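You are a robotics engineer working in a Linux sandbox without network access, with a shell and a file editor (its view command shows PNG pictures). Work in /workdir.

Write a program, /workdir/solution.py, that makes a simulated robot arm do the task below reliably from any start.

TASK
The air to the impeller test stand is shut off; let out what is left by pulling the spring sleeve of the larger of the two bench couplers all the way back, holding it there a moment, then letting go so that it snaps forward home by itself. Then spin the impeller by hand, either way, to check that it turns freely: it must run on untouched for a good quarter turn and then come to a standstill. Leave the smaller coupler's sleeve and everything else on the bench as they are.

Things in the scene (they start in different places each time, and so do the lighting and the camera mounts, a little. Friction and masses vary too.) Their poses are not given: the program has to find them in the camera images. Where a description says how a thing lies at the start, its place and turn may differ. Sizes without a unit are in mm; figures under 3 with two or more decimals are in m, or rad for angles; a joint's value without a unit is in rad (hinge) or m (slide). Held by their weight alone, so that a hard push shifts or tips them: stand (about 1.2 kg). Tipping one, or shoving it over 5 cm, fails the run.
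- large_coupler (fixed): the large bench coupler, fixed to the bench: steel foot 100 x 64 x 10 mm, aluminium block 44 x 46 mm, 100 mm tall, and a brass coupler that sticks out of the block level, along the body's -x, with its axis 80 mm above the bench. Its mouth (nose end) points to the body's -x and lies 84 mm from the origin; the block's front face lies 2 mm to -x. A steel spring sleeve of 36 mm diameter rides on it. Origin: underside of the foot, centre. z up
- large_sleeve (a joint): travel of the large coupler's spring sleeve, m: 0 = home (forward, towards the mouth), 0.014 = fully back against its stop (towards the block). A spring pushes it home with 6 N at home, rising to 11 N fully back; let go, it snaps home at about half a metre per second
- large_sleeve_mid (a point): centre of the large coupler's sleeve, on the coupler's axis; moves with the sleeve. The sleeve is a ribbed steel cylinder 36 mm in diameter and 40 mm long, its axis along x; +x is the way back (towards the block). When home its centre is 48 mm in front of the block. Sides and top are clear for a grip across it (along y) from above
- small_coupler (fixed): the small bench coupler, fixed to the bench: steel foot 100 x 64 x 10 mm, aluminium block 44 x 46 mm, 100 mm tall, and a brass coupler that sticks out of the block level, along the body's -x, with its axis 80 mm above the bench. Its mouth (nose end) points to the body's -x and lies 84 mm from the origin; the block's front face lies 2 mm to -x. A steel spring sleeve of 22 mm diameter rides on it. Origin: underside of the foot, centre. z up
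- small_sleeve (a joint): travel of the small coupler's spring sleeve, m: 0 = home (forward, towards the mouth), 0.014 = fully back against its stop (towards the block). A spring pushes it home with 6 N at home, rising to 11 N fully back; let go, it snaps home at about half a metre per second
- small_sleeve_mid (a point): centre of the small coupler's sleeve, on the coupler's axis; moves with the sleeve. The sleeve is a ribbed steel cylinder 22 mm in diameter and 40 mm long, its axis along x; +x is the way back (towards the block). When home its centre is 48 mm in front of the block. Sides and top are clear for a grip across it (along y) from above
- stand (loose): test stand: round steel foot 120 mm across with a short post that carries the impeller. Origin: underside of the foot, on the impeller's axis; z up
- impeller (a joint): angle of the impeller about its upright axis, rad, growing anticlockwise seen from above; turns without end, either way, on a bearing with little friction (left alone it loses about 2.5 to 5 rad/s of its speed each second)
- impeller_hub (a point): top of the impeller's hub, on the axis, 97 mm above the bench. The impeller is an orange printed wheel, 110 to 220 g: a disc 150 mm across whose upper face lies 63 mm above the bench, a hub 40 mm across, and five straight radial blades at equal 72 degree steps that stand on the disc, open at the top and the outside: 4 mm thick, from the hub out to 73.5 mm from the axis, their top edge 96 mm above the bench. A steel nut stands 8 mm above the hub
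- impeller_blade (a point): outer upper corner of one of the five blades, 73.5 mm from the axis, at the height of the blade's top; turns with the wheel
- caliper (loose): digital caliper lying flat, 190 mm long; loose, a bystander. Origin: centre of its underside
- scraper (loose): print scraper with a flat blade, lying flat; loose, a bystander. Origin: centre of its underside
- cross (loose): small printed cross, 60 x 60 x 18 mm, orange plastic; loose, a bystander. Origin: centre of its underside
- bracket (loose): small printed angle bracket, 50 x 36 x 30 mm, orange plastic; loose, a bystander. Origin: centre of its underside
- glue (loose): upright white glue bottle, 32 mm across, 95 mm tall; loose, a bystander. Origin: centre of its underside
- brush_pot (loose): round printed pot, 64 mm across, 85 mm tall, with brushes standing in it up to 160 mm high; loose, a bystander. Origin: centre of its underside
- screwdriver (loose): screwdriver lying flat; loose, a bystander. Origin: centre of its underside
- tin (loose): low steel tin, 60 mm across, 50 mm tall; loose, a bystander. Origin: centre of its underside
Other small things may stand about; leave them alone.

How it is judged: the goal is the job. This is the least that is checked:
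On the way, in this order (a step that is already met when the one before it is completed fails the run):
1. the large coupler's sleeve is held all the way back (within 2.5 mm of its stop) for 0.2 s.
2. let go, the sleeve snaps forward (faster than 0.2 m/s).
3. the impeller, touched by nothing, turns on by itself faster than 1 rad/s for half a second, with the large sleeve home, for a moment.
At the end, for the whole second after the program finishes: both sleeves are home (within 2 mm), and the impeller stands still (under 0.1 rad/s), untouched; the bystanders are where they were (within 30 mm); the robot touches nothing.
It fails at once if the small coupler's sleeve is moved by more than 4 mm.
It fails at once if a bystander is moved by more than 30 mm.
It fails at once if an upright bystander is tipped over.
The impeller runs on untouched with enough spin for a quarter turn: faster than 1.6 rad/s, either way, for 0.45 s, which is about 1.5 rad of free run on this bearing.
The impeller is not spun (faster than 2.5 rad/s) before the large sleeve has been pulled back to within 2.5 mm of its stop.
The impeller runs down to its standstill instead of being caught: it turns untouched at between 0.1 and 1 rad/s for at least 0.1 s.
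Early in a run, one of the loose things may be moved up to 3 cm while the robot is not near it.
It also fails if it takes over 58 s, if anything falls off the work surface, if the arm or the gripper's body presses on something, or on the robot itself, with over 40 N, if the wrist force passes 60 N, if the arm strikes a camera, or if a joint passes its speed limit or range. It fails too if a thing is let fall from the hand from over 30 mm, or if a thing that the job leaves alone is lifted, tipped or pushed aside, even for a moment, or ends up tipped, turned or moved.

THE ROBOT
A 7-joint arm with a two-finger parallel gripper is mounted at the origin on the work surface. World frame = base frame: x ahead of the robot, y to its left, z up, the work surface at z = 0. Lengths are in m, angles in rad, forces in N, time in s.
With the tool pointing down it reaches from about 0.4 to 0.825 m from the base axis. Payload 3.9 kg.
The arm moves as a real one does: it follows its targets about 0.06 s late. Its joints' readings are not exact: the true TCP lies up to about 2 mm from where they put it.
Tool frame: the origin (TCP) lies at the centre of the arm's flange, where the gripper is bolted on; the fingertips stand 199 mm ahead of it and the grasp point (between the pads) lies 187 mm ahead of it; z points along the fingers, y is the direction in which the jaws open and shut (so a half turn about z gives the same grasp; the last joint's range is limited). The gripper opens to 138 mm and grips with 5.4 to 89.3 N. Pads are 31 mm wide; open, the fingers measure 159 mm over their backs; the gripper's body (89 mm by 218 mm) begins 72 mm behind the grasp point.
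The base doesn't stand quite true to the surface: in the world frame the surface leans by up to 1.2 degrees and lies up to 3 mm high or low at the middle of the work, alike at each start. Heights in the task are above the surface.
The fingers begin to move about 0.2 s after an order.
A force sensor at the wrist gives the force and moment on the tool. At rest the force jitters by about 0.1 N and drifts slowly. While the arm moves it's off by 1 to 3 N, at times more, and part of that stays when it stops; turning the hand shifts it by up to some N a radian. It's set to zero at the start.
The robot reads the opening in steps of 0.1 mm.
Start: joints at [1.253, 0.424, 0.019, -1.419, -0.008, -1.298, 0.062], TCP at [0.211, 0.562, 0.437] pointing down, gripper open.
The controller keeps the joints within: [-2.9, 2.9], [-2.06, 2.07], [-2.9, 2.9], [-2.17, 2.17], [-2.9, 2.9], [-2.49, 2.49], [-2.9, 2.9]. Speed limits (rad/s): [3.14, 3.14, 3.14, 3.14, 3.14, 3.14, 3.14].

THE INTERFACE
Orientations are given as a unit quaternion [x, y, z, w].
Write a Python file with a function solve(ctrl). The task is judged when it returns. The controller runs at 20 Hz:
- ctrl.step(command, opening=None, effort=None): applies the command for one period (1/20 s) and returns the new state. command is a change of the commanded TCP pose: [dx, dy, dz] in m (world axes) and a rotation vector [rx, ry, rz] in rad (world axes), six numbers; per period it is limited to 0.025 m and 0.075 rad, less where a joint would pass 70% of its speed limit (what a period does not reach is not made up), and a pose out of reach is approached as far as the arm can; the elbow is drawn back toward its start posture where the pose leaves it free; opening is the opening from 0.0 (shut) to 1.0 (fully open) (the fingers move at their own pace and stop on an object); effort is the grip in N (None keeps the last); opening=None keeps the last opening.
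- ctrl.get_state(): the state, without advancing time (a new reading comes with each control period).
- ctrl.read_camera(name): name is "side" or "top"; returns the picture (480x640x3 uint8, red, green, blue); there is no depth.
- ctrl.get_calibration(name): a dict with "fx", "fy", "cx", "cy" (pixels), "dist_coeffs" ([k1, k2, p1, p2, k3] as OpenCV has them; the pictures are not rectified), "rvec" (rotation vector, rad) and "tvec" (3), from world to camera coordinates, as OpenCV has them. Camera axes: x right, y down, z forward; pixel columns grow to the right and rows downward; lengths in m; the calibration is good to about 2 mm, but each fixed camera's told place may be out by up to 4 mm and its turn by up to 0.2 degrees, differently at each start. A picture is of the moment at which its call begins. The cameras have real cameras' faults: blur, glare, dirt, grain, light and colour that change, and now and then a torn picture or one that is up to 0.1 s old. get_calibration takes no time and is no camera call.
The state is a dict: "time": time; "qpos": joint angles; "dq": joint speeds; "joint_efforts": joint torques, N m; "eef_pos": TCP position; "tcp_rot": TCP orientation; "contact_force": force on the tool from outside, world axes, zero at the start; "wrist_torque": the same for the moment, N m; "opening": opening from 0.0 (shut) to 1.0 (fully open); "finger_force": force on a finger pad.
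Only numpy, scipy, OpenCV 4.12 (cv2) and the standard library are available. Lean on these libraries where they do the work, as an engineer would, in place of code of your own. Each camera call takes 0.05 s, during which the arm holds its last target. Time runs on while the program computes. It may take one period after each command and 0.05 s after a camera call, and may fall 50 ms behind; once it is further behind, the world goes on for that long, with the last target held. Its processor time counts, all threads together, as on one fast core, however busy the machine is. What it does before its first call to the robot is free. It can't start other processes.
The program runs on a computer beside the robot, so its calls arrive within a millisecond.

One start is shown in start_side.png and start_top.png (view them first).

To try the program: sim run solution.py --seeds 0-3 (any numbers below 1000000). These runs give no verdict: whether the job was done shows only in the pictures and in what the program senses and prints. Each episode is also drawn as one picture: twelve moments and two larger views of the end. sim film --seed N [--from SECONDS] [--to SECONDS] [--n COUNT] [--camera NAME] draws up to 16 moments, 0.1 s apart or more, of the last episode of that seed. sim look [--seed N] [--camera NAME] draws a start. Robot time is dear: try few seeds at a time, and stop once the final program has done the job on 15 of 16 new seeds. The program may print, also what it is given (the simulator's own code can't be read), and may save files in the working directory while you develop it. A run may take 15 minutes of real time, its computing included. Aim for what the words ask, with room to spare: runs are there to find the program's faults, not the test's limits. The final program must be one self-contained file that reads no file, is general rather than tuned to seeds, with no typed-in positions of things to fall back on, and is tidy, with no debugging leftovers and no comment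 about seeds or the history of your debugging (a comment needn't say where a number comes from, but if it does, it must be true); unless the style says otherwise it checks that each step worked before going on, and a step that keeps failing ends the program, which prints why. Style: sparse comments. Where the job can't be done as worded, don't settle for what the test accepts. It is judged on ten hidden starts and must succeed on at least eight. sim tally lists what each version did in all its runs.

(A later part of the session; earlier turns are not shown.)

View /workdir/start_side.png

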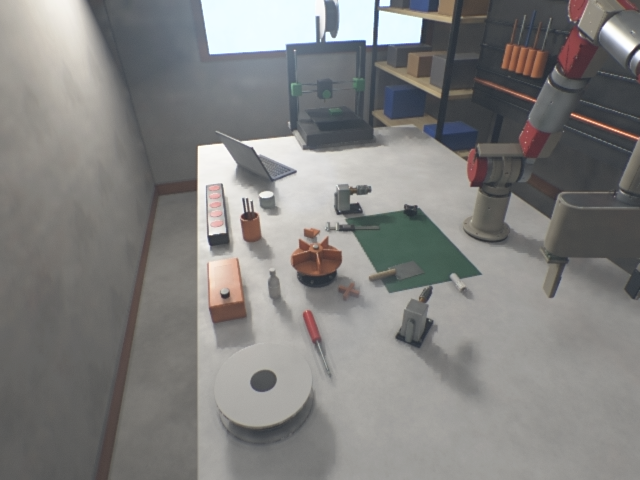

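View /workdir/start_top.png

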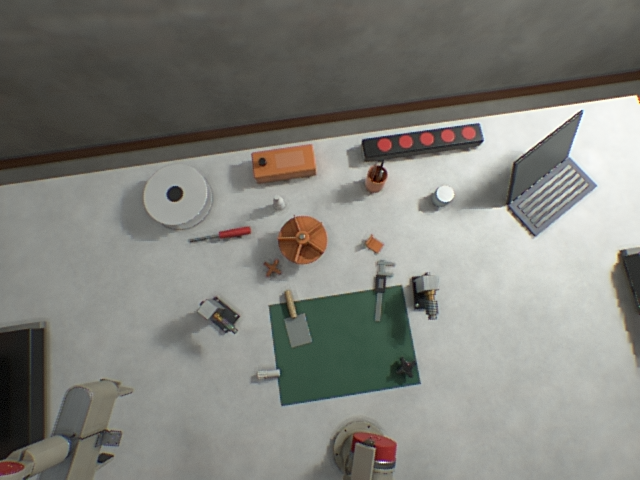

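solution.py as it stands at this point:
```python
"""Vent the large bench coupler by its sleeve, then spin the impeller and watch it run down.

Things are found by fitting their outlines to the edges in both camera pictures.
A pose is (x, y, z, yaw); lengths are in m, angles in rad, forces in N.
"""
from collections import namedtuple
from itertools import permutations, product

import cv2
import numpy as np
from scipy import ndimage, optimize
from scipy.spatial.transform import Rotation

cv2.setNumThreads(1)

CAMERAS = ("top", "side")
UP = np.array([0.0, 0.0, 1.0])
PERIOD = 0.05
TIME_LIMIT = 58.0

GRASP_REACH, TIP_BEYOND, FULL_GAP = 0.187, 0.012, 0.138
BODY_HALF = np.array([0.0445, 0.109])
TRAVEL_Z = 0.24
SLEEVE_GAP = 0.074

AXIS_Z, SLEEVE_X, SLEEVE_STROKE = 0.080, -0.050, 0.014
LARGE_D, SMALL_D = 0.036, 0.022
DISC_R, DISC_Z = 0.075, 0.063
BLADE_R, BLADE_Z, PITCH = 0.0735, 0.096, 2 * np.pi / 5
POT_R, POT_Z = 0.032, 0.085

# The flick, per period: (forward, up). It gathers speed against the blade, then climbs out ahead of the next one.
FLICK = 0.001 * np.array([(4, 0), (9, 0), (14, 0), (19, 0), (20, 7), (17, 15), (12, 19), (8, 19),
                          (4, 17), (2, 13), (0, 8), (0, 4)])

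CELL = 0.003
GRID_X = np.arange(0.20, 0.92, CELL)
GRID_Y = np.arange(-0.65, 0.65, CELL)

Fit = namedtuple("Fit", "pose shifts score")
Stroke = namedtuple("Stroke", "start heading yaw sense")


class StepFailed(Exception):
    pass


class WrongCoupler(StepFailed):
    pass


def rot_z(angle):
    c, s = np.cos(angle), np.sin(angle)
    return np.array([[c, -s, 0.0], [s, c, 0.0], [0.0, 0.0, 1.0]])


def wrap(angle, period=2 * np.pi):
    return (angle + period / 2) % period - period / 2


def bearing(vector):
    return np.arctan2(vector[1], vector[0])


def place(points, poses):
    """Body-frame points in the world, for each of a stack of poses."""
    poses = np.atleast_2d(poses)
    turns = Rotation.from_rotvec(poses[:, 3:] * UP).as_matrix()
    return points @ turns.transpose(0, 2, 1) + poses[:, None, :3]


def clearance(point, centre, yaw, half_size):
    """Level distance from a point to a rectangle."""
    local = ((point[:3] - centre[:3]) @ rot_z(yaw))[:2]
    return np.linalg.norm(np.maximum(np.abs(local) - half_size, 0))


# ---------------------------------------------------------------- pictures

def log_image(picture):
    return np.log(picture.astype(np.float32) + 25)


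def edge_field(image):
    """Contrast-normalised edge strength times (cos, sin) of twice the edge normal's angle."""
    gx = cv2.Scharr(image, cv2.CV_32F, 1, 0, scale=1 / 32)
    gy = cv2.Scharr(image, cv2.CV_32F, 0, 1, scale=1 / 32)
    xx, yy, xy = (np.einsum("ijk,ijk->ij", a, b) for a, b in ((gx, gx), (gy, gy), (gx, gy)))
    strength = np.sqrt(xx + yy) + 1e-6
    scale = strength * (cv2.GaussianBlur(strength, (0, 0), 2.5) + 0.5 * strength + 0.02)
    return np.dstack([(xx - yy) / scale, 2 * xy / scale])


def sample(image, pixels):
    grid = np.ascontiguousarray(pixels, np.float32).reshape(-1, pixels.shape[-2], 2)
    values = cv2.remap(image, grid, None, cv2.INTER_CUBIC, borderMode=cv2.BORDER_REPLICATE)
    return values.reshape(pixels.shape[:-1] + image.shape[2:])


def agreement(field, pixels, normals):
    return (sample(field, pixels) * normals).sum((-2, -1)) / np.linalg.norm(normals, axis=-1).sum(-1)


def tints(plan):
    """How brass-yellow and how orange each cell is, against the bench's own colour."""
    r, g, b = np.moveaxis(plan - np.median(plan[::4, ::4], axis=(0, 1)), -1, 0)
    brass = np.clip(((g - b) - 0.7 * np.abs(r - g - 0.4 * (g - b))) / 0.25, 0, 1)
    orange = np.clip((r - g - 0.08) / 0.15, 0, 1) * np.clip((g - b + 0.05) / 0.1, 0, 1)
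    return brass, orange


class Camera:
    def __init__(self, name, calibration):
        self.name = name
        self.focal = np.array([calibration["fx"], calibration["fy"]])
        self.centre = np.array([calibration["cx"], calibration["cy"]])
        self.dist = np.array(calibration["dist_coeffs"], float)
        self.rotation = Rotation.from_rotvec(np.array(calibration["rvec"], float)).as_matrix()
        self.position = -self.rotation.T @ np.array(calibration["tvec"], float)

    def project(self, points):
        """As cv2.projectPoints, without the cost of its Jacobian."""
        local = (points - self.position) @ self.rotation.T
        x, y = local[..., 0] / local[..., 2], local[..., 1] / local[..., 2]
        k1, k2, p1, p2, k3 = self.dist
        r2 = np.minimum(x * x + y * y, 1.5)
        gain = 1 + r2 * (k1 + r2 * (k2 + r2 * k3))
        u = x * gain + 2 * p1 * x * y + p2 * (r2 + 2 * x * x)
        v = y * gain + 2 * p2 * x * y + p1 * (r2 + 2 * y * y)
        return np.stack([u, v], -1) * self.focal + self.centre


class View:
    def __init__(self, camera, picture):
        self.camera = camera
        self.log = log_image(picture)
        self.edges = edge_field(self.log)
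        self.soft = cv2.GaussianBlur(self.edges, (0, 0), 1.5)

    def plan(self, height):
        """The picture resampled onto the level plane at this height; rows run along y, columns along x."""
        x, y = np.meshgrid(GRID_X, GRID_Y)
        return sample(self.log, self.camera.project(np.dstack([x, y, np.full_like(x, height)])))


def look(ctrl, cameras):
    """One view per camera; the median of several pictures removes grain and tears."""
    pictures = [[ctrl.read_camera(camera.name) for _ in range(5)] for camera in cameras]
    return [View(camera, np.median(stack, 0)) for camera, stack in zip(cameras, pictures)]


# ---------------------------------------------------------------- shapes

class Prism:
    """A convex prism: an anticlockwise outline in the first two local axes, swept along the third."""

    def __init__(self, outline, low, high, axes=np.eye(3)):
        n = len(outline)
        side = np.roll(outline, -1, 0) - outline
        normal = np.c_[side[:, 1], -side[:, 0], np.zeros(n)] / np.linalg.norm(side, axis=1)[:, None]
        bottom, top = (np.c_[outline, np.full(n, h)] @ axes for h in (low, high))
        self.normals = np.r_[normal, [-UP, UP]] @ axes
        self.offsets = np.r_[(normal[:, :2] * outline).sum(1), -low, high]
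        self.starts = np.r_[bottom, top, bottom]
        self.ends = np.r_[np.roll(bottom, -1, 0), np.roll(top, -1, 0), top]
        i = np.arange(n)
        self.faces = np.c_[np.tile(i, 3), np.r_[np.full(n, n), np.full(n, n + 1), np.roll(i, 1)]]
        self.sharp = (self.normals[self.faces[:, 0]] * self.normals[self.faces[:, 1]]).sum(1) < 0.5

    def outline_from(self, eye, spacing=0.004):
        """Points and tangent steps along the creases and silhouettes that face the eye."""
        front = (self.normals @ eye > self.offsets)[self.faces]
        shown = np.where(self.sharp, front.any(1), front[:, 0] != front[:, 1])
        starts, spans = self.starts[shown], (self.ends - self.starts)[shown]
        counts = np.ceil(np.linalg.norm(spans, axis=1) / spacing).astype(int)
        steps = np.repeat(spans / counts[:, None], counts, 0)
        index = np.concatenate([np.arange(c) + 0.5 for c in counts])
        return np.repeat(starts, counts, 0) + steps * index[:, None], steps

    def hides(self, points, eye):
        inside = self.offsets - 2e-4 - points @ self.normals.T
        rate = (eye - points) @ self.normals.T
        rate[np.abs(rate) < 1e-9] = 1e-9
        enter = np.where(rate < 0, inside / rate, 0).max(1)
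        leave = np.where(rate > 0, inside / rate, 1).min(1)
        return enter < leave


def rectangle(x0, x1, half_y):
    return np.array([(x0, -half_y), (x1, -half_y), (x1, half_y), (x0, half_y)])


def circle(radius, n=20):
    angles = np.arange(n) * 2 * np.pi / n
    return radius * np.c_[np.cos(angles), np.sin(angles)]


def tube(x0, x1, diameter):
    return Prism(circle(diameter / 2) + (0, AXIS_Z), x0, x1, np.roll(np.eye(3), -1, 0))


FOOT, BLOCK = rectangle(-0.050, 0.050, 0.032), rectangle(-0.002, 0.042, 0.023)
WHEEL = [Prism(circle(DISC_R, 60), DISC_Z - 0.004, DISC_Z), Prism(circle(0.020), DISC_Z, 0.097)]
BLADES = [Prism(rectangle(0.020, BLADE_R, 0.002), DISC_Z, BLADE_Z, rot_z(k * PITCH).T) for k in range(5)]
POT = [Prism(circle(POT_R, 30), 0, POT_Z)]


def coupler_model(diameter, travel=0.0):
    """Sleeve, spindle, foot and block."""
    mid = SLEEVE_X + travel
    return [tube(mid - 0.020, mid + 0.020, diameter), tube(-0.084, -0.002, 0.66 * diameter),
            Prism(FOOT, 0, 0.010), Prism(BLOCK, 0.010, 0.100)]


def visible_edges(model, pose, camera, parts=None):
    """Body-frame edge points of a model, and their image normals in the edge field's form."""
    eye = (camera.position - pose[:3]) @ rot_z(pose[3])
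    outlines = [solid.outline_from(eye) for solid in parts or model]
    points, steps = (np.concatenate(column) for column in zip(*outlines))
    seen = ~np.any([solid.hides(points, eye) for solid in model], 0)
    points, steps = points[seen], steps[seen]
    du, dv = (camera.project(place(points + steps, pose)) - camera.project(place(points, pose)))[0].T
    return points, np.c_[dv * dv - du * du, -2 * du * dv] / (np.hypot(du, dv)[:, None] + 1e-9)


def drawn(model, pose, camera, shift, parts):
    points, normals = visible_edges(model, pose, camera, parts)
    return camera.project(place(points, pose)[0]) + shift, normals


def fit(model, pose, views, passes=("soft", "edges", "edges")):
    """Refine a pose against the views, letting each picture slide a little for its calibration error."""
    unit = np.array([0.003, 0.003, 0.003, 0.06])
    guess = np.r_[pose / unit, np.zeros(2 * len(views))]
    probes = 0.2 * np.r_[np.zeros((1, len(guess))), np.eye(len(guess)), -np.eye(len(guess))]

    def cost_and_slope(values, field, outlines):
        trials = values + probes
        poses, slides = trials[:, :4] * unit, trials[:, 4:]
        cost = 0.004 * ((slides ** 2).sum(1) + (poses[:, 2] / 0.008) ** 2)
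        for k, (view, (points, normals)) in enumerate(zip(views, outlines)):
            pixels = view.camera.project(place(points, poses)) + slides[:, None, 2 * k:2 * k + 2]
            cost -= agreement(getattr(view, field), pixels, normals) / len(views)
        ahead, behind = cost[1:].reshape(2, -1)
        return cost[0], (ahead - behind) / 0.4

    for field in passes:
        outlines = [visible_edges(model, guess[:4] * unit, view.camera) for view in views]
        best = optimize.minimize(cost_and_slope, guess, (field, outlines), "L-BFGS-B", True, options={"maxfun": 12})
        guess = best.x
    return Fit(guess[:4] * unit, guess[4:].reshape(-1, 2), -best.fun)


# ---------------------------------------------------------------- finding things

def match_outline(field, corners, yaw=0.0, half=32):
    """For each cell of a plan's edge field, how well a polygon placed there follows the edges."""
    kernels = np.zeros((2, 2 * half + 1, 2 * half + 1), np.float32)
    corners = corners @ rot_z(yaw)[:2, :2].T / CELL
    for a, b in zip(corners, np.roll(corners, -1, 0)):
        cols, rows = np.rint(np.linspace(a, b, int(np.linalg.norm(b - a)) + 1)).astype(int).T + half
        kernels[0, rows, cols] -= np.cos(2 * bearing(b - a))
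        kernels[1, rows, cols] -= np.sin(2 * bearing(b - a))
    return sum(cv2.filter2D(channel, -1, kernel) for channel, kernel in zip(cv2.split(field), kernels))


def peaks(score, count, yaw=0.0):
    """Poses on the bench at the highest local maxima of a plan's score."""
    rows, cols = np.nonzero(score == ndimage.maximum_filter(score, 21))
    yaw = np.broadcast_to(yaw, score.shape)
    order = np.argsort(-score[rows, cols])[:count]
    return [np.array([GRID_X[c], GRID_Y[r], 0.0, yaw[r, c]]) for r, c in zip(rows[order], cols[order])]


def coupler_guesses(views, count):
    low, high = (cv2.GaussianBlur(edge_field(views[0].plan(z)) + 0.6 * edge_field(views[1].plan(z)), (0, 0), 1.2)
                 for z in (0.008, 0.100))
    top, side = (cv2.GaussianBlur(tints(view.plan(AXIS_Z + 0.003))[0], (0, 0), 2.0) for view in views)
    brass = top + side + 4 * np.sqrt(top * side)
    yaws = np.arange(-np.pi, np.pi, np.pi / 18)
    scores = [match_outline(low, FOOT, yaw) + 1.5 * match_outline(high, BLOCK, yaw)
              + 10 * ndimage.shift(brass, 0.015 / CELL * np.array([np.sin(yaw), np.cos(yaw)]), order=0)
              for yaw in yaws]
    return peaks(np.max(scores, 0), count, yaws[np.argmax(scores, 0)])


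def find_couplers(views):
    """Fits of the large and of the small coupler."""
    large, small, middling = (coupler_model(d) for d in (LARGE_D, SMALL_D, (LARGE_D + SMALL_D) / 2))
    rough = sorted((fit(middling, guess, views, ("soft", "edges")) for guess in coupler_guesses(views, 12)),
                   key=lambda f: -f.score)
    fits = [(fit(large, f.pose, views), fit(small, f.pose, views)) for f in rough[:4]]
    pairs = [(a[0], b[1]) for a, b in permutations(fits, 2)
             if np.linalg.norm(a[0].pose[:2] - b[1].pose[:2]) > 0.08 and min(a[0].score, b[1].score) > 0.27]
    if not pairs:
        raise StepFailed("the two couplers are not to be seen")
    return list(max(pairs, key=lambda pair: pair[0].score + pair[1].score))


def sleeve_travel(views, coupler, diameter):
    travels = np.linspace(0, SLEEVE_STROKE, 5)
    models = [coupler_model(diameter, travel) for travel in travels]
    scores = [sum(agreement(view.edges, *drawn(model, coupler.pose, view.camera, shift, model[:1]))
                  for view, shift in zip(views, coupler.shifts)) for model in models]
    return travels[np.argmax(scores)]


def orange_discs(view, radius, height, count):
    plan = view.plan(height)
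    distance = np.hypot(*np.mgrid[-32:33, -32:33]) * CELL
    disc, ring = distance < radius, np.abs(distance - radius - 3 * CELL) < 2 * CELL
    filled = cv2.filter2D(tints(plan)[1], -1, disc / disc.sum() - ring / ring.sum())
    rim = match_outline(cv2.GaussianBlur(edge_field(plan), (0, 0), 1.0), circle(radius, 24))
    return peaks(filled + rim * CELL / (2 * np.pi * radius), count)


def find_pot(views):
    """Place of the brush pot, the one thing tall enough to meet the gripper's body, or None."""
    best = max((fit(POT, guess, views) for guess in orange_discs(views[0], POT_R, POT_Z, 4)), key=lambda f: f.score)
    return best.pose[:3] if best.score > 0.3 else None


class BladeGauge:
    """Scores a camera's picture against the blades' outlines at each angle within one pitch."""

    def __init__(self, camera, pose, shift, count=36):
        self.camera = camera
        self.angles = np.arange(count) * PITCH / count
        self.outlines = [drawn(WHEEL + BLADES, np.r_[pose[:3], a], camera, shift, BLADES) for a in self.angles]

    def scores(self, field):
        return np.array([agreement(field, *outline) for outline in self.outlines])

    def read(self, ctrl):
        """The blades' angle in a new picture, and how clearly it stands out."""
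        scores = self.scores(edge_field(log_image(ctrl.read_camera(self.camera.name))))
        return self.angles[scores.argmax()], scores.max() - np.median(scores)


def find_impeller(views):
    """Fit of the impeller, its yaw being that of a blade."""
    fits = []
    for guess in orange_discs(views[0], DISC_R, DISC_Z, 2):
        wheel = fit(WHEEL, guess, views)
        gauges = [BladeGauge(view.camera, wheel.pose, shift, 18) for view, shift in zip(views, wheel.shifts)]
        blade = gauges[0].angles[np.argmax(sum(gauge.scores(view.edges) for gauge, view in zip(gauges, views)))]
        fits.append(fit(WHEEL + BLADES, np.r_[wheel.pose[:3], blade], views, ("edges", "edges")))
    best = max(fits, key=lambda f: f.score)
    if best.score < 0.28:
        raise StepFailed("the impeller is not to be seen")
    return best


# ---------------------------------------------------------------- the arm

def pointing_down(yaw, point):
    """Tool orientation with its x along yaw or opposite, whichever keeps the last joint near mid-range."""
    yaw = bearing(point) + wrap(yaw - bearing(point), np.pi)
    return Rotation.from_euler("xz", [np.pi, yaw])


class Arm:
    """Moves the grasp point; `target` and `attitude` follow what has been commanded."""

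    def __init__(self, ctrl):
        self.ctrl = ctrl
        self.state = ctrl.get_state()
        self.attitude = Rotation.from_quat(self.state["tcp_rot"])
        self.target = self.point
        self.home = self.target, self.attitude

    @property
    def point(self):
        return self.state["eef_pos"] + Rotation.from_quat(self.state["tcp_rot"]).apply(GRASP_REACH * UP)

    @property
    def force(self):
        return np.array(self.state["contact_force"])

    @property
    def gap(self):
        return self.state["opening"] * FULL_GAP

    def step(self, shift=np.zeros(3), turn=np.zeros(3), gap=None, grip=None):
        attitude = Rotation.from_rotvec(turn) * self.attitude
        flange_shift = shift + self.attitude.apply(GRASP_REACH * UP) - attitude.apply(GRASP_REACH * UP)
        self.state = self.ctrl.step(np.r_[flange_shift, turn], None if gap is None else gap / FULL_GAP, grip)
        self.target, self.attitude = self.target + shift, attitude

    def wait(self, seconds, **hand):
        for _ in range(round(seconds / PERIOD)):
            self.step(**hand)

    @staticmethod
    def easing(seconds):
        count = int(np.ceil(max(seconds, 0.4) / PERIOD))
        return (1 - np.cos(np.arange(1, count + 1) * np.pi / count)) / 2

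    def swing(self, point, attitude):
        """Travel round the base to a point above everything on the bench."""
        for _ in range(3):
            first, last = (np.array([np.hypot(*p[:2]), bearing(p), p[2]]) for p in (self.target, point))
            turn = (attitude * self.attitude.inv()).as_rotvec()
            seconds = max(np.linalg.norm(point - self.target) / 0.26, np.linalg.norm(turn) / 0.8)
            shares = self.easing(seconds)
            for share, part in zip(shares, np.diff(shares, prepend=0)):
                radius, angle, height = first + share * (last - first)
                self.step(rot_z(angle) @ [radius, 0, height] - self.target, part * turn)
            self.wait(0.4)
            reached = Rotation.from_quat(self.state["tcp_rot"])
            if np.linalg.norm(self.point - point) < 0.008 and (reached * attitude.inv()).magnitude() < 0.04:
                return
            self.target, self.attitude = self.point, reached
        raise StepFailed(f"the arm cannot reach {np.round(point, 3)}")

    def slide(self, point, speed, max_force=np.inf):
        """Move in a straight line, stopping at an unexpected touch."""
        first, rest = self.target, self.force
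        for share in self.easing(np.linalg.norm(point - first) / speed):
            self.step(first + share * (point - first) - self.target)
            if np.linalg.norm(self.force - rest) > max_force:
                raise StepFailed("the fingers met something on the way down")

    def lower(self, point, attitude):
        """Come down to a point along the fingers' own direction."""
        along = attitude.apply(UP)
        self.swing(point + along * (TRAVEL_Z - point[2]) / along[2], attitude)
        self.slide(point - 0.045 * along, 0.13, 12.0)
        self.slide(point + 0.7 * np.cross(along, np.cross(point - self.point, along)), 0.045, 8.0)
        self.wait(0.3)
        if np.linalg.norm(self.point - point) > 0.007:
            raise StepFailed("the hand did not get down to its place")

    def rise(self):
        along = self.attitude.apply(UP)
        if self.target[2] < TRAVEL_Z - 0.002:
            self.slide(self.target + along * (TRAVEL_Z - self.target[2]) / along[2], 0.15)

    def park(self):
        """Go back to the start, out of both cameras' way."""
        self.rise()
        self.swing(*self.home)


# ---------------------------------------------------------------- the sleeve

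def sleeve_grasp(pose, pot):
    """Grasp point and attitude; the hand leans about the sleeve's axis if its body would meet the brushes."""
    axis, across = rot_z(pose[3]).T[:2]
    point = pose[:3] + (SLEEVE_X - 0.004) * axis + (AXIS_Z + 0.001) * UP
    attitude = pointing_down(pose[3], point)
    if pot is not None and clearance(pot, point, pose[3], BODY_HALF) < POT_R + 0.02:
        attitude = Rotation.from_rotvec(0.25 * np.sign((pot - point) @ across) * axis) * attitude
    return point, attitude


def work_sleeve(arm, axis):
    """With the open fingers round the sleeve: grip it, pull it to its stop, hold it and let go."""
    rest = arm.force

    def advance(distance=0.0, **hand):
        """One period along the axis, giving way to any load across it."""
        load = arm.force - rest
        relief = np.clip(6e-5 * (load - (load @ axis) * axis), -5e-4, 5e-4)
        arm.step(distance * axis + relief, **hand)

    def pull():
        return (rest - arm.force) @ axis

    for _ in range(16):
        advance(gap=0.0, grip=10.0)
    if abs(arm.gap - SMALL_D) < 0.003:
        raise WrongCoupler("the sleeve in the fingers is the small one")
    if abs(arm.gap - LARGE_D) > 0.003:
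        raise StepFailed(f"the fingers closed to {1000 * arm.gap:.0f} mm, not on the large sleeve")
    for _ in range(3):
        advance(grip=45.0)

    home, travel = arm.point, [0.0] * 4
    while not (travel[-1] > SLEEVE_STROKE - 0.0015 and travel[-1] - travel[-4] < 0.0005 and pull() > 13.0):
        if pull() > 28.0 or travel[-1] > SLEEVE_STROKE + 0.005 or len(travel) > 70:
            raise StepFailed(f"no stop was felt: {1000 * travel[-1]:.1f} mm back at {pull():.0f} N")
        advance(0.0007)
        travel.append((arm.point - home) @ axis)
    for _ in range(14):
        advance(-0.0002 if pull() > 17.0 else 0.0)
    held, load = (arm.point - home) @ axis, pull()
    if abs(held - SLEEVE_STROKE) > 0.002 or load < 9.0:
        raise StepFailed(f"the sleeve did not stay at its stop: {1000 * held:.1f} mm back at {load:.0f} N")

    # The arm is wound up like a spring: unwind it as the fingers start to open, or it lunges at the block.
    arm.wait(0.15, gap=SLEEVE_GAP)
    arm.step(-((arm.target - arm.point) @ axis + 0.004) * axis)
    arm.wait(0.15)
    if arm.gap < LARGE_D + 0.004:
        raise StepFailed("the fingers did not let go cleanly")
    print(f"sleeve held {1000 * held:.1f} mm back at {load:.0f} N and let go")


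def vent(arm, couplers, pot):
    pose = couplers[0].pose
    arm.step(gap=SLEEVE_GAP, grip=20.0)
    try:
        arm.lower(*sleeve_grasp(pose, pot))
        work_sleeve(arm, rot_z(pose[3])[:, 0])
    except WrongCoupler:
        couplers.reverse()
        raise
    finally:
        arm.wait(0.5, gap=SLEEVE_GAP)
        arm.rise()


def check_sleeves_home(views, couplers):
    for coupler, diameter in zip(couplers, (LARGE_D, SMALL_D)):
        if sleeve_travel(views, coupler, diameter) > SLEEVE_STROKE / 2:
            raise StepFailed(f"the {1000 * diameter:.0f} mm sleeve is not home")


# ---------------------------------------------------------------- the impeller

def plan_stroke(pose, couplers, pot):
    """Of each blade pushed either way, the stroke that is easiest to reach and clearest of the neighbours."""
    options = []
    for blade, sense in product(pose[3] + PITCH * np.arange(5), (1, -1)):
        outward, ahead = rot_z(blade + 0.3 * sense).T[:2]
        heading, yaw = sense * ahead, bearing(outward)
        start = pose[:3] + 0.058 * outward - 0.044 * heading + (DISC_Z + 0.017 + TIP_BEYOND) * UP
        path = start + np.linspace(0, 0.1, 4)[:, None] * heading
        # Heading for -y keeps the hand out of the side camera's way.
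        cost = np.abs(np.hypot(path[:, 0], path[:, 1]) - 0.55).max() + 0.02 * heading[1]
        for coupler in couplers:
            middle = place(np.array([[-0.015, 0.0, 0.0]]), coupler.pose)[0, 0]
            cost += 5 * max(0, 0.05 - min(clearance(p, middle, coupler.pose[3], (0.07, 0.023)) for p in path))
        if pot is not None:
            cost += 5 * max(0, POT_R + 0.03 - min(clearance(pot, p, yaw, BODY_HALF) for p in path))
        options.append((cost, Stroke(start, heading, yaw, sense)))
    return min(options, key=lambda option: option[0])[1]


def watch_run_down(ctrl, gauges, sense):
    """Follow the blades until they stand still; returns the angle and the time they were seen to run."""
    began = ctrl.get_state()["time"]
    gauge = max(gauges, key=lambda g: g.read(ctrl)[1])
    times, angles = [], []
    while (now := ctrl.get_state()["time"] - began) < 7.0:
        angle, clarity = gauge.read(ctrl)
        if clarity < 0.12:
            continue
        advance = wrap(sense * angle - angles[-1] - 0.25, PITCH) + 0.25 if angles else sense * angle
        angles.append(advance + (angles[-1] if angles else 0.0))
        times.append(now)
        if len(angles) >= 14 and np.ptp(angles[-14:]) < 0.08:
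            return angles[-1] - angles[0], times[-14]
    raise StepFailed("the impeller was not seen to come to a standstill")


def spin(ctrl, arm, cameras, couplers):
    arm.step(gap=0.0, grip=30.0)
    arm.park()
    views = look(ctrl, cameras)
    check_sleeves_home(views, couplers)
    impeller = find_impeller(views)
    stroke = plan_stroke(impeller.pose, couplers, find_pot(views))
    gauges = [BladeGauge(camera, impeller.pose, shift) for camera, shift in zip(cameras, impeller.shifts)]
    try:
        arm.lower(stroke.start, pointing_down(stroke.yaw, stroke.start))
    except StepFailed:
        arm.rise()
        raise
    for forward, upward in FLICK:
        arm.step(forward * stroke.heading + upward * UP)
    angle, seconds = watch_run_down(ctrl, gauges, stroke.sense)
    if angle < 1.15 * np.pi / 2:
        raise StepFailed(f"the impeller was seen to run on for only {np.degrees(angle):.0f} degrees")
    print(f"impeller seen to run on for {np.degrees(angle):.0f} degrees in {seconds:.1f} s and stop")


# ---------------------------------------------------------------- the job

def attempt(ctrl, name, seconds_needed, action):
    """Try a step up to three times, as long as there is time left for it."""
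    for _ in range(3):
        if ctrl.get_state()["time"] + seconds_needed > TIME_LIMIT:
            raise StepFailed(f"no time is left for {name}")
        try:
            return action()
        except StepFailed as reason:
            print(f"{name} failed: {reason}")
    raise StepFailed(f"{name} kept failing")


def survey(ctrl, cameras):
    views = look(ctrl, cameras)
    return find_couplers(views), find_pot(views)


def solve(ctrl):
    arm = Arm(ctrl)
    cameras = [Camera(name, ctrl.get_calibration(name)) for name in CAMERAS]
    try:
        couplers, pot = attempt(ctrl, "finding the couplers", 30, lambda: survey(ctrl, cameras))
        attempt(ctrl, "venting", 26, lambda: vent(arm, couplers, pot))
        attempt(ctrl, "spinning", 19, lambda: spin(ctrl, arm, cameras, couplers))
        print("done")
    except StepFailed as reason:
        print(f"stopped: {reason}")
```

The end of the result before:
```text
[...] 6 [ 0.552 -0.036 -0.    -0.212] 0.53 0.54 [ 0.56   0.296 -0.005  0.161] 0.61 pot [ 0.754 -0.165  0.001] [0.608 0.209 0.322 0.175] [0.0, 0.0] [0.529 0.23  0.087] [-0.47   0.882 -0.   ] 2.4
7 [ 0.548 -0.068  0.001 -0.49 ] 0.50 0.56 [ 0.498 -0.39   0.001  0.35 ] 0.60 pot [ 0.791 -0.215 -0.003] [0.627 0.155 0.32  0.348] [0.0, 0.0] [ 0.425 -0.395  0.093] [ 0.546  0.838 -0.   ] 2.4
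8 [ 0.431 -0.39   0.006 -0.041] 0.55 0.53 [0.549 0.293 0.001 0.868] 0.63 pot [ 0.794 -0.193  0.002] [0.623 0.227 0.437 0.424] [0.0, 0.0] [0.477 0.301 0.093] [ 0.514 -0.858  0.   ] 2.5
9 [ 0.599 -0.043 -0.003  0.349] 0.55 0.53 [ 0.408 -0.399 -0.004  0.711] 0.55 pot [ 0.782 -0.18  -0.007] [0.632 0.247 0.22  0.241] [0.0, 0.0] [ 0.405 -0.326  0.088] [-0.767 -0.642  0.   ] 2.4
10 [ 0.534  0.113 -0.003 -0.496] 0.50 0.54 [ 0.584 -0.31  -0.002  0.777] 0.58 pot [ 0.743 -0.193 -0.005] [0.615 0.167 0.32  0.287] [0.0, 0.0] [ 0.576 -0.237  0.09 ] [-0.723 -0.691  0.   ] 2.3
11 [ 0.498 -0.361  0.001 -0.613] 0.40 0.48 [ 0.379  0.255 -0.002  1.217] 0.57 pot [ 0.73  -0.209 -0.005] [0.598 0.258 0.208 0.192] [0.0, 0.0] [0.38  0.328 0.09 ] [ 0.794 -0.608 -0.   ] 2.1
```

```bash
cd /workdir; mkdir -p logs; cat > tail.py <<'E'

import pickle,sys,time as _t
_solve=solve
class Spy:
    def __init__(s,c): s.c=c; s.log=[]; s.pics=[]; s.ev=[]
    def get_state(s): return s.c.get_state()
    def get_calibration(s,n): return s.c.get_calibration(n)
    def step(s,cmd,o=None,e=None):
        st=s.c.step(cmd,o,e); f=sys._getframe(2)
        s.log.append(dict(st,cmd=np.array(cmd),tag=f.f_code.co_name+'/'+f.f_back.f_code.co_name,tgt=sys._getframe(1).f_locals['self'].target.copy())); return st
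    def read_camera(s,n):
        t=s.c.get_state()['time']; im=s.c.read_camera(n); s.pics.append((t,n,im)); return im
def solve(ctrl):
    s=Spy(ctrl); G=globals()
    for nm in('find_couplers','find_impeller','plan_stroke','sleeve_grasp'):
        def w(*a,_f=G[nm],_n=nm):
            r=_f(*a); s.ev.append((_n,[tuple(x) for x in r] if _n=='find_couplers' else tuple(r))); return r
        G[nm]=w
    _solve(s)
    arm=Arm(ctrl); arm.home=(np.array([.21,.56,.25]),Rotation.from_quat(s.log[0]['tcp_rot'])); n=len(s.pics)
    if ctrl.get_state()['time']<50:
        arm.park(); I=find_impeller(look(s,[Camera(n,ctrl.get_calibration(n)) for n in CAMERAS]))
        print('stand', [np.round(e[1][0][:3]*1e3,1).tolist() for e in s.ev if e[0]=='find_impeller'])
    pickle.dump(dict(log=s.log,pics=s.pics,ev=s.ev,n=n,cal={n:ctrl.get_calibration(n) for n in CAMERAS}),open('/workdir/logs/%d.pkl'%(_t.time()*1000),'wb'))
E
cat solution.py tail.py > dev.py; sim run dev.py --seeds 0-2
cat > an.py <<'E'
import pickle,glob,sys
from solution import *
np.set_printoptions(suppress=True,linewidth=220,precision=1)
def pt(s): return s['eef_pos']+Rotation.from_quat(s['tcp_rot']).apply(UP*.187)
for f in sorted(glob.glob('logs/*.pkl'))[-int(sys.argv[1]):]:
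    d=pickle.load(open(f,'rb')); ev={k:v for k,v in d['ev'][:-1]}; print('=====',f)
    L=ev['find_couplers'][0][0]; R=rot_z(L[3]); g=L[:3]+R@[SLEEVE_X,0,AXIS_Z]; log=d['log']
    I=ev['find_impeller']; st=Stroke(*ev['plan_stroke'])
    for i,s in enumerate(log):
        t=s['tag']
        if 'v' in sys.argv and ((t=='advance/work_sleeve' and i%4==0) or t in('wait/work_sleeve','work_sleeve/vent') or (t=='wait/vent' and i%2==0)):
            print('%.2f'%s['time'],(s['tgt']-g)@R*1e3,(pt(s)-g)@R*1e3,'F',s['contact_force']@R,'gap %.1f'%(s['opening']*138))
        if 'f' in sys.argv and t.startswith('spin/') and abs(s['cmd']).sum()>0:
            Q=np.c_[st.heading,rot_z(st.yaw)[:,0],UP]; print('%.2f'%s['time'],(pt(s)-I[0][:3]-UP*.012)@Q*1e3,'F',s['contact_force']@Q)
    W=[s for s in log if s['tag'] in('wait/work_sleeve','wait/vent')]
    print('max x at release %.1f'%max((pt(s)-g)@R[:,0]*1e3 for s in W))
    for k in ('slide/lower',):
        idx=[i for i,s in enumerate(log) if s['tag']==k]; F=np.array([log[i]['contact_force'] for i in idx]); 
        segs=np.split(F,np.nonzero(np.diff(idx)>1)[0]+1); print('descent force dev',[round(float(np.linalg.norm(x-x[0],axis=1).max()),1) for x in segs])
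    G={n:BladeGauge(Camera(n,d['cal'][n]),I[0],sh) for n,sh in zip(CAMERAS,I[1])}
    tf=[s['time'] for s in log if s['tag'].startswith('spin/')][-1]
    o=[]
    for t,n,im in d['pics'][:d['n']]:
        if t<tf-.01: continue
        sc=G[n].scores(edge_field(log_image(im))); o.append('%.2f%s %.2f(%.2f)'%(t-tf,n[0],(st.sense*G[n].angles[sc.argmax()])%PITCH,sc.max()-np.median(sc)))
    print(' | '.join(o))
E
python3 an.py 3 v f
```

```text
seed 0: stopped at 32.64 s: the program stopped with an error, or used up its computing time (32.64 s, 2.84 s of it while the program computed)
  peaks (forces smoothed over 0.04 s; joint_speed as a share of its limit): {'wrist_N': 15.61, 'joint_speed': 0.39}
  printed:
    Traceback (most recent call last):
      File "/workdir/dev.py", line 631, in solve
        pickle.dump(dict(log=s.log,pics=s.pics,ev=s.ev,n=n,cal={n:ctrl.get_calibration(n) for n in CAMERAS}),open('/workdir/logs/%d.pkl'%(_t.time()*1000),'wb'))
        ~~~~~~~~~~~^^^^^^^^^^^^^^^^^^^^^^^^^^^^^^^^^^^^^^^^^^^^^^^^^^^^^^^^^^^^^^^^^^^^^^^^^^^^^^^^^^^^^^^^^^^^^^^^^^^^^^^^^^^^^^^^^^^^^^^^^^^^^^^^^^^^^^^^^^^^^
    OSError: [Errno 27] File too large
    sleeve held 14.1 mm back at 14 N and let go
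    impeller seen to run on for 288 degrees in 1.5 s and stop
    done
    stand [[429.1, -351.2, 1.3], [429.0, -351.4, 1.1]]
seed 1: stopped at 28.77 s: the program stopped with an error, or used up its computing time (28.77 s, 2.73 s of it while the program computed)
  peaks (forces smoothed over 0.04 s; joint_speed as a share of its limit): {'wrist_N': 15.24, 'joint_speed': 0.34}
  printed:
    Traceback (most recent call last):
      File "/workdir/dev.py", line 631, in solve
        pickle.dump(dict(log=s.log,pics=s.pics,ev=s.ev,n=n,cal={n:ctrl.get_calibration(n) for n in CAMERAS}),open('/workdir/logs/%d.pkl'%(_t.time()*1000),'wb'))
        ~~~~~~~~~~~^^^^^^^^^^^^^^^^^^^^^^^^^^^^^^^^^^^^^^^^^^^^^^^^^^^^^^^^^^^^^^^^^^^^^^^^^^^^^^^^^^^^^^^^^^^^^^^^^^^^^^^^^^^^^^^^^^^^^^^^^^^^^^^^^^^^^^^^^^^^^
    OSError: [Errno 27] File too large
    sleeve held 14.1 mm back at 14 N and let go
    impeller seen to run on for 248 degrees in 1.4 s and stop
    done
    stand [[525.8, -216.4, 3.6], [525.9, -217.4, 1.3]]
seed 2: stopped at 32.48 s: the program stopped with an error, or used up its computing time (32.48 s, 2.88 s of it while the program computed)
  peaks (forces smoothed over 0.04 s; joint_speed as a share of its limit): {'wrist_N': 14.15, 'joint_speed': 0.33}
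  printed:
    Traceback (most recent call last):
      File "/workdir/dev.py", line 631, in solve
        pickle.dump(dict(log=s.log,pics=s.pics,ev=s.ev,n=n,cal={n:ctrl.get_calibration(n) for n in CAMERAS}),open('/workdir/logs/%d.pkl'%(_t.time()*1000),'wb'))
        ~~~~~~~~~~~^^^^^^^^^^^^^^^^^^^^^^^^^^^^^^^^^^^^^^^^^^^^^^^^^^^^^^^^^^^^^^^^^^^^^^^^^^^^^^^^^^^^^^^^^^^^^^^^^^^^^^^^^^^^^^^^^^^^^^^^^^^^^^^^^^^^^^^^^^^^^
    OSError: [Errno 27] File too large
    sleeve held 13.9 mm back at 13 N and let go
    impeller seen to run on for 474 degrees in 2.0 s and stop
    done
    stand [[678.5, 16.5, -3.3], [678.5, 16.4, -3.1]]
seed 0 drawn, picture: /workdir/pics/film_16_0.png
seed 1 drawn, picture: /workdir/pics/film_16_1.png
seed 2 drawn, picture: /workdir/pics/film_16_2.png
3 run
Traceback (most recent call last):
  File "/workdir/an.py", line 6, in <module>
    d=pickle.load(open(f,'rb')); ev={k:v for k,v in d['ev'][:-1]}; print('=====',f)
_pickle.UnpicklingError: pickle data was truncated
```

```bash
cd /workdir; rm logs/*; sed -i "s/pics=s.pics,/pics=[(t,m,cv2.imencode('.jpg',im,[1,93])[1]) for t,m,im in s.pics],/" tail.py; sed -i "s/        if t<tf-.01: continue/        if t<tf-.01: continue\n        im=cv2.imdecode(im,1)/" an.py; cat solution.py tail.py > dev.py; sim run dev.py --seeds 9-11;  python3 an.py 3 v f
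```

```text
seed 9: ran (33.71 s, 2.86 s of it while the program computed)
  peaks (forces smoothed over 0.04 s; joint_speed as a share of its limit): {'wrist_N': 14.23, 'joint_speed': 0.31}
  printed:
    sleeve held 14.0 mm back at 14 N and let go
    impeller seen to run on for 202 degrees in 1.2 s and stop
    done
    stand [[427.2, -390.8, -2.7], [427.4, -391.6, -3.2]]
seed 10: ran (33.82 s, 2.92 s of it while the program computed)
  peaks (forces smoothed over 0.04 s; joint_speed as a share of its limit): {'wrist_N': 15.45, 'joint_speed': 0.33}
  printed:
    sleeve held 14.1 mm back at 15 N and let go
    impeller seen to run on for 350 degrees in 1.8 s and stop
    done
    stand [[590.6, -329.8, -1.5], [590.4, -329.5, -2.0]]
seed 11: ran (30.03 s, 2.68 s of it while the program computed)
  peaks (forces smoothed over 0.04 s; joint_speed as a share of its limit): {'wrist_N': 15.89, 'joint_speed': 0.36}
  printed:
    sleeve held 14.0 mm back at 15 N and let go
    impeller seen to run on for 312 degrees in 1.6 s and stop
    done
    stand [[371.1, 281.5, -1.6], [371.6, 281.5, -1.6]]
seed 9 drawn, picture: /workdir/pics/film_19_9.png
seed 10 drawn, picture: /workdir/pics/film_19_10.png
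seed 11 drawn, picture: /workdir/pics/film_19_11.png
3 run
===== logs/1799219161959.pkl
8.78 [-5.9  0.9  1. ] [-3.8 -0.2 -0.4] F [-0.4  0.1  0.1] gap 74.1
8.97 [-5.9  0.9  1. ] [-4.  -0.2 -1. ] F [-0.6 -0.1 -0.1] gap 44.5
9.18 [-5.9  0.7  0.3] [-4.4  2.6 -1. ] F [-0.4  4.7 -3. ] gap 36.2
9.38 [-5.9  1.  -0.7] [-4.4  2.6 -1. ] F [-0.6  1.2 -4.6] gap 36.2
9.57 [-5.9  1.3 -1.8] [-4.4  2.6 -1.1] F [-0.5  2.9 -2.6] gap 35.8
9.78 [-3.8  2.  -2.2] [-4.4  2.5 -1.1] F [-3.8  4.5  3.3] gap 35.8
9.97 [-1.   3.1 -1.4] [-4.4  2.5 -1.1] F [-5.4  3.5  1.3] gap 35.8
10.18 [ 1.8  3.9 -1.3] [-4.2  2.5 -1. ] F [-7.   2.4 -5.2] gap 35.8
10.38 [ 4.6  4.5 -2.3] [-1.4  2.5 -1. ] F [-7.9  2.3 -1.7] gap 35.8
10.57 [ 7.4  5.  -2.6] [ 1.2  2.5 -1. ] F [-8.6  1.8 -0.2] gap 35.8
10.78 [10.2  5.5 -2.7] [ 3.5  2.5 -1. ] F [-9.5  1.2  0.3] gap 35.8
10.97 [13.   5.8 -2.6] [ 5.8  2.5 -1. ] F [-10.    1.2   0.7] gap 35.8
11.18 [15.8  6.  -2.4] [ 8.   2.5 -1. ] F [-11.2   0.9   0.9] gap 35.8
11.38 [18.6  6.2 -2.2] [ 9.6  2.5 -1. ] F [-13.2   0.9   2.5] gap 35.8
11.57 [20.7  6.4 -1.7] [ 9.6  2.5 -1. ] F [-15.7   0.8   2.7] gap 35.8
11.78 [20.7  6.6 -1. ] [ 9.6  2.5 -1. ] F [-15.4   0.9   3.7] gap 35.8
11.97 [20.7  6.8 -0.1] [ 9.6  2.5 -1. ] F [-14.9   0.8   4.1] gap 35.8
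12.18 [20.7  7.   0.7] [ 9.6  2.5 -1. ] F [-15.1   0.8   2.8] gap 35.8
12.22 [20.7  7.1  0.9] [ 9.6  2.5 -1. ] F [-15.    0.7   3. ] gap 35.8
12.28 [20.7  7.1  0.9] [ 9.6  2.5 -1. ] F [-15.3   0.8   3.2] gap 35.8
12.32 [20.7  7.1  0.9] [ 9.6  2.5 -1. ] F [-15.4   1.    3.6] gap 35.8
12.38 [20.7  7.1  0.9] [ 9.6  2.5 -1. ] F [-11.7   1.5   7.2] gap 35.8
12.43 [5.6 7.1 0.9] [11.   1.6  0.6] F [ 0.9 -2.3 -2.3] gap 41.7
12.47 [5.6 7.1 0.9] [9.2 1.2 3.7] F [-1.2 -1.2  1.7] gap 52.6
12.53 [5.6 7.1 0.9] [10.4  1.4  2.8] F [-0.5 -0.2 -0.7] gap 64.8
12.57 [5.6 7.1 0.9] [11.9  1.2  3.2] F [-0.3  0.5  0.3] gap 70.8
12.68 [5.6 7.1 0.9] [11.5  0.5  2.7] F [-0.7 -0.5 -1.5] gap 73.7
12.78 [5.6 7.1 0.9] [8.9 2.3 2.7] F [-0.7  0.4 -0.4] gap 73.9
12.88 [5.6 7.1 0.9] [8.7 3.5 2.7] F [-0.4  0.3  0.7] gap 74.1
12.97 [5.6 7.1 0.9] [8.7 4.  2.4] F [-0.6  0.3  0.1] gap 74.1
22.90 [-44.4  58.1  80.3] F [-0.3 -0.2  0.3]
22.95 [-44.1  57.9  79.8] F [-0.1  0.5  1.2]
23.00 [-42.1  57.2  78.5] F [-11.    0.3   0.4]
23.05 [-27.7  56.4  77.8] F [-5.5 -0.8  0.2]
23.10 [-8.4 56.4 78.3] F [-2.6  0.3 -3.4]
23.15 [12.3 56.2 83.6] F [-0.6  0.3 -3.6]
23.20 [33.3 55.7 95.1] F [-0.5  1.4 -4.6]
23.25 [ 54.1  53.1 112.1] F [ 5.3  0.7 -2.4]
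23.30 [ 68.4  49.5 132.5] F [ 9.  -2.6  2.7]
23.35 [ 70.8  50.7 149.7] F [2.4 0.  3. ]
23.40 [ 69.1  53.6 162.8] F [ 2.8 -0.4  3. ]
23.45 [ 66.8  56.6 171.3] F [-0.4  0.9  3. ]
max x at release 12.7
descent force dev [1.5, 2.9]
0.00t 1.05(0.38) | 0.05s 0.17(0.43) | 0.10s 0.56(0.35) | 0.15s 0.91(0.41) | 0.20s 1.22(0.45) | 0.25s 0.31(0.47) | 0.30s 0.63(0.35) | 0.35s 0.94(0.43) | 0.40s 1.22(0.47) | 0.45s 0.24(0.45) | 0.50s 0.52(0.40) | 0.55s 0.77(0.40) | 0.60s 0.98(0.43) | 0.65s 1.22(0.48) | 0.70s 0.17(0.47) | 0.75s 0.38(0.53) | 0.80s 0.56(0.39) | 0.85s 0.77(0.42) | 0.90s 0.91(0.47) | 0.95s 1.05(0.44) | 1.00s 1.22(0.49) | 1.05s 0.10(0.52) | 1.10s 0.24(0.52) | 1.15s 0.35(0.53) | 1.20s 0.45(0.48) | 1.25s 0.56(0.41) | 1.30s 0.63(0.40) | 1.35s 0.70(0.42) | 1.40s 0.77(0.48) | 1.45s 0.84(0.44) | 1.50s 0.87(0.47) | 1.55s 0.91(0.46) | 1.60s 0.94(0.49) | 1.65s 0.98(0.48) | 1.70s 0.98(0.46) | 1.75s 0.98(0.47) | 1.80s 0.98(0.47) | 1.85s 0.98(0.48) | 1.90s 0.98(0.48) | 1.95s 0.98(0.47) | 2.00s 0.98(0.48) | 2.05s 0.98(0.47) | 2.10s 0.98(0.48) | 2.15s 0.98(0.48) | 2.20s 0.98(0.47)
===== logs/1799219162581.pkl
8.01 [-5.1  2.5  1. ] [-3.5 -0.7  0.4] F [-0.4 -0.3 -0.2] gap 74.1
8.21 [-5.1  2.5  1.1] [-3.6 -0.6 -0.1] F [-0.5 -0.4 -0. ] gap 44.5
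8.41 [-5.1  2.5  1.3] [-3.7 -0.6 -0.2] F [-0.6 -0.3 -1. ] gap 36.0
8.61 [-5.1  2.5  1. ] [-3.7 -0.6 -0.1] F [-0.4 -0.6 -4.4] gap 36.0
8.81 [-5.1  2.4  0. ] [-3.6 -0.7 -0.1] F [-0.6 -0.4 -4.2] gap 35.8
9.01 [-3.   2.4 -0.9] [-3.7 -0.6 -0.2] F [-1.2 -1.5 -3. ] gap 35.8
9.21 [-0.2  2.  -1.5] [-3.7 -0.6 -0.1] F [-2.7 -3.3 -7.8] gap 35.8
9.41 [ 2.6  1.7 -2.3] [-0.7 -0.6 -0.2] F [-7.8  0.2  0.8] gap 35.8
9.61 [ 5.4  1.8 -2. ] [ 1.3 -0.6 -0.2] F [-8.8  0.4  0.7] gap 35.8
9.81 [ 8.2  2.  -1.8] [ 3.3 -0.6 -0.2] F [-9.3  0.5  0.5] gap 35.8
10.01 [11.   2.1 -1.6] [ 5.2 -0.6 -0.2] F [-9.9  1.2 -0. ] gap 35.8
10.21 [13.8  2.5 -1.5] [ 7.1 -0.6 -0.2] F [-10.6   1.5   0.4] gap 35.8
10.41 [16.6  2.9 -1.4] [ 9.  -0.6 -0.2] F [-11.1   1.7   0.1] gap 35.8
10.61 [19.4  3.4 -1.3] [10.3 -0.6 -0.2] F [-12.8   2.9   1. ] gap 35.8
10.81 [20.8  4.2 -0.9] [10.3 -0.6 -0.2] F [-13.7   3.4   0.9] gap 35.8
11.01 [20.8  5.  -0.5] [10.3 -0.6 -0.2] F [-14.1   3.5   1.1] gap 35.8
11.21 [20.8  5.9 -0.2] [10.3 -0.6 -0.2] F [-13.8   3.3   0.8] gap 35.8
11.41 [20.8  6.8  0.1] [10.3 -0.6 -0.2] F [-14.2   2.8   1.1] gap 35.8
11.46 [20.8  6.8  0.1] [10.3 -0.6 -0.2] F [-14.2   2.6   1.2] gap 35.8
11.51 [20.8  6.8  0.1] [10.3 -0.6 -0.2] F [-14.4   2.4   1.3] gap 35.8
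11.56 [20.8  6.8  0.1] [10.3 -0.6 -0.2] F [-11.    1.5   7.6] gap 35.8
11.61 [6.3 6.8 0.1] [12.6  0.3  0.6] F [-0.7 -3.7 -2.6] gap 41.7
11.66 [6.3 6.8 0.1] [12.7  4.5  2.3] F [-0.1  5.   0.8] gap 52.6
11.71 [6.3 6.8 0.1] [13.2  7.   1.2] F [ 0.5  3.  -1.9] gap 64.8
11.81 [6.3 6.8 0.1] [13.8  9.2  1. ] F [0.5 1.9 0.1] gap 72.8
11.91 [6.3 6.8 0.1] [11.5  5.1  0.4] F [-0.8 -0.9  0.2] gap 73.9
12.01 [6.3 6.8 0.1] [8.5 0.7 0.4] F [-0.4 -0.8  0.3] gap 73.9
12.11 [6.3 6.8 0.1] [7.9 1.3 0.5] F [-0.5  0.7 -0.4] gap 74.1
12.21 [6.3 6.8 0.1] [8.6 3.3 0.6] F [-0.5 -0.1 -0.2] gap 74.1
24.50 [-43.6  59.9  78.3] F [0.2 0.1 0.1]
24.55 [-42.8  60.4  77.6] F [ 0.2 -0.8 -0.5]
24.60 [-39.7  62.1  76.7] F [-8.8  2.3 -1.4]
24.65 [-25.1  61.5  76.6] F [-1.9  1.7  0.2]
24.70 [-5.8 61.3 77.1] F [ 0.7  1.  -3.1]
24.75 [13.9 61.9 82.1] F [-0.1 -0.7 -3.7]
24.80 [35.1 65.2 94.2] F [ 0.5  2.  -5.1]
24.85 [ 56.1  68.8 112.5] F [ 2.9  1.3 -3. ]
24.90 [ 70.6  68.3 133.1] F [10.9  1.2  1.6]
24.95 [ 72.8  65.2 150.8] F [3.5 0.9 2.3]
25.00 [ 70.1  63.  164.2] F [2.9 0.2 3.8]
25.05 [ 66.5  62.8 172.4] F [-2.7 -0.2  1.9]
max x at release 13.8
descent force dev [1.6, 1.9]
0.00t 1.22(0.19) | 0.05s 0.31(0.40) | 0.10s 0.66(0.49) | 0.15s 0.91(0.51) | 0.20s 1.19(0.49) | 0.25s 0.21(0.50) | 0.30s 0.45(0.42) | 0.35s 0.70(0.48) | 0.40s 0.91(0.50) | 0.45s 1.12(0.48) | 0.50s 0.07(0.54) | 0.55s 0.28(0.51) | 0.60s 0.45(0.42) | 0.65s 0.59(0.45) | 0.70s 0.73(0.48) | 0.75s 0.87(0.54) | 0.80s 0.98(0.48) | 0.85s 1.12(0.49) | 0.90s 1.22(0.53) | 0.95s 0.03(0.57) | 1.00s 0.14(0.54) | 1.05s 0.21(0.54) | 1.10s 0.28(0.54) | 1.15s 0.31(0.47) | 1.20s 0.35(0.44) | 1.25s 0.38(0.41) | 1.30s 0.38(0.38) | 1.35s 0.42(0.39) | 1.40s 0.42(0.40) | 1.45s 0.42(0.40) | 1.50s 0.42(0.40) | 1.55s 0.42(0.40) | 1.60s 0.42(0.41) | 1.65s 0.42(0.40) | 1.70s 0.42(0.40) | 1.75s 0.42(0.40) | 1.80s 0.42(0.40) | 1.85s 0.42(0.41)
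===== logs/1799219166334.pkl
7.51 [-6.1  1.2  1. ] [-3.7 -0.6 -0.4] F [0.2 0.3 0.2] gap 74.1
7.71 [-6.1  1.2  1. ] [-3.8 -0.2 -0.2] F [-1.9  0.6 -3.4] gap 36.0
7.91 [-6.1  1.3  0.4] [-3.8 -0.2 -0.2] F [ 0.6  0.7 -3.9] gap 36.0
8.11 [-6.1  1.4 -0.5] [-3.8 -0.2 -0.2] F [-0.1  0.5 -2.5] gap 36.0
8.31 [-6.1  1.5 -1.1] [-3.8 -0.2 -0.2] F [-0.1  0.5 -0.8] gap 35.8
8.51 [-3.3  1.6 -1.1] [-3.8 -0.3 -0.2] F [-0.6  1.1  2.6] gap 35.8
8.71 [-0.5  1.8 -0.5] [-3.7 -0.3 -0.2] F [-3.8 -1.4  0.2] gap 35.8
8.91 [ 2.3  1.6 -0.8] [-1.7 -0.3 -0.2] F [-7.3 -0.5 -1.4] gap 35.8
9.11 [ 5.1  1.4 -1.1] [ 0.9 -0.3 -0.2] F [-7.5 -0.4  0.2] gap 35.8
9.31 [ 7.9  1.3 -1.1] [ 3.2 -0.3 -0.2] F [-8.4 -0.5  0.2] gap 35.8
9.51 [10.7  1.1 -1. ] [ 5.4 -0.3 -0.1] F [-9.1 -0.3  0.6] gap 35.8
9.71 [13.5  1.  -0.9] [ 7.6 -0.3 -0.1] F [-10.1  -0.2   0.9] gap 35.8
9.91 [16.3  0.9 -0.7] [ 9.8 -0.3 -0.1] F [-10.7  -0.1   0.8] gap 35.8
10.11 [19.1  0.8 -0.4] [10.3 -0.3 -0.1] F [-14.8  -0.5   3.1] gap 35.8
10.31 [19.8  0.7  0.3] [10.3 -0.3 -0.1] F [-15.   -0.2   3.2] gap 35.8
10.51 [19.8  0.6  1.1] [10.3 -0.3 -0.1] F [-14.8   0.2   4. ] gap 35.8
10.71 [19.8  0.6  2. ] [10.3 -0.3 -0.1] F [-14.5   0.2   2.8] gap 35.8
10.86 [19.8  0.6  2.5] [10.3 -0.3 -0.1] F [-14.4   0.3   2.6] gap 35.8
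10.91 [19.8  0.6  2.5] [10.3 -0.3 -0.1] F [-14.5   0.3   3.2] gap 35.8
10.96 [19.8  0.6  2.5] [10.3 -0.3 -0.1] F [-14.7   0.2   3.4] gap 35.8
11.01 [19.8  0.6  2.5] [10.3 -0.3 -0.1] F [-11.7   0.2   0.2] gap 35.8
11.06 [6.3 0.6 2.5] [11.7  0.9  1.5] F [ 1.6 -1.4 -2.1] gap 41.7
11.11 [6.3 0.6 2.5] [11.1  2.9  4.2] F [ 0.7 -0.1  3.2] gap 52.6
11.16 [6.3 0.6 2.5] [10.   4.9  3.5] F [-0.7  1.6 -0.3] gap 64.8
11.21 [6.3 0.6 2.5] [10.8  4.3  3.4] F [ 0.3  0.7 -0.3] gap 70.8
11.31 [6.3 0.6 2.5] [12.8  0.7  2.9] F [ 0.2  0.2 -0.3] gap 73.7
11.41 [6.3 0.6 2.5] [13.1 -1.9  2.9] F [ 1.1 -0.9  0.1] gap 73.9
11.51 [6.3 0.6 2.5] [10.7 -0.7  3. ] F [ 0.6  0.1 -0. ] gap 74.1
11.61 [6.3 0.6 2.5] [ 9.8 -0.4  3.2] F [0.5 0.4 0. ] gap 74.1
24.17 [-44.   57.5  78.4] F [-1.3 -1.   0.4]
24.22 [-42.8  58.5  77. ] F [-1.4 -1.9  0.4]
24.27 [-40.1  62.   75.1] F [-8.1  1.9 -0.5]
24.32 [-28.2  62.5  74.7] F [-7.1 -0.4 -0.1]
24.37 [-7.7 61.6 75.5] F [-2.5 -1.7 -3. ]
24.42 [14.1 61.9 80.4] F [ 0.1 -0.  -5.5]
24.47 [36.1 61.5 93.8] F [-1.5  0.1 -2.4]
24.52 [ 58.   60.5 112.4] F [ 4.5 -2.6  0.6]
24.57 [ 73.6  62.6 132.4] F [8.3 2.  2.3]
24.62 [ 76.2  61.8 149.8] F [ 1.1 -1.2  2.8]
24.67 [ 72.9  60.9 163.4] F [-0.6 -1.   3. ]
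24.72 [ 68.8  60.5 171.8] F [-2.7 -0.2  3.1]
max x at release 13.7
descent force dev [2.0, 1.7]
0.00t 1.19(0.13) | 0.05s 0.77(0.41) | 0.10s 1.12(0.51) | 0.15s 0.21(0.52) | 0.20s 0.56(0.49) | 0.25s 0.87(0.42) | 0.30s 1.19(0.53) | 0.35s 0.24(0.51) | 0.40s 0.56(0.50) | 0.45s 0.80(0.39) | 0.50s 1.05(0.47) | 0.55s 0.07(0.54) | 0.60s 0.35(0.53) | 0.65s 0.56(0.49) | 0.70s 0.77(0.42) | 0.75s 0.98(0.46) | 0.80s 1.19(0.55) | 0.85s 0.14(0.56) | 0.90s 0.35(0.55) | 0.95s 0.52(0.50) | 1.00s 0.66(0.50) | 1.05s 0.80(0.42) | 1.10s 0.98(0.46) | 1.15s 1.12(0.54) | 1.20s 1.22(0.55) | 1.25s 0.10(0.58) | 1.30s 0.21(0.56) | 1.35s 0.35(0.56) | 1.40s 0.42(0.53) | 1.45s 0.52(0.52) | 1.50s 0.59(0.51) | 1.55s 0.66(0.51) | 1.60s 0.73(0.47) | 1.65s 0.77(0.47) | 1.70s 0.80(0.43) | 1.75s 0.87(0.44) | 1.80s 0.87(0.47) | 1.85s 0.91(0.48) | 1.90s 0.91(0.49) | 1.95s 0.94(0.50) | 2.00s 0.94(0.50) | 2.05s 0.94(0.50) | 2.10s 0.94(0.49) | 2.15s 0.94(0.50) | 2.20s 0.94(0.49) | 2.25s 0.94(0.50) | 2.30s 0.94(0.48) | 2.35s 0.94(0.50) | 2.40s 0.94(0.49)
```

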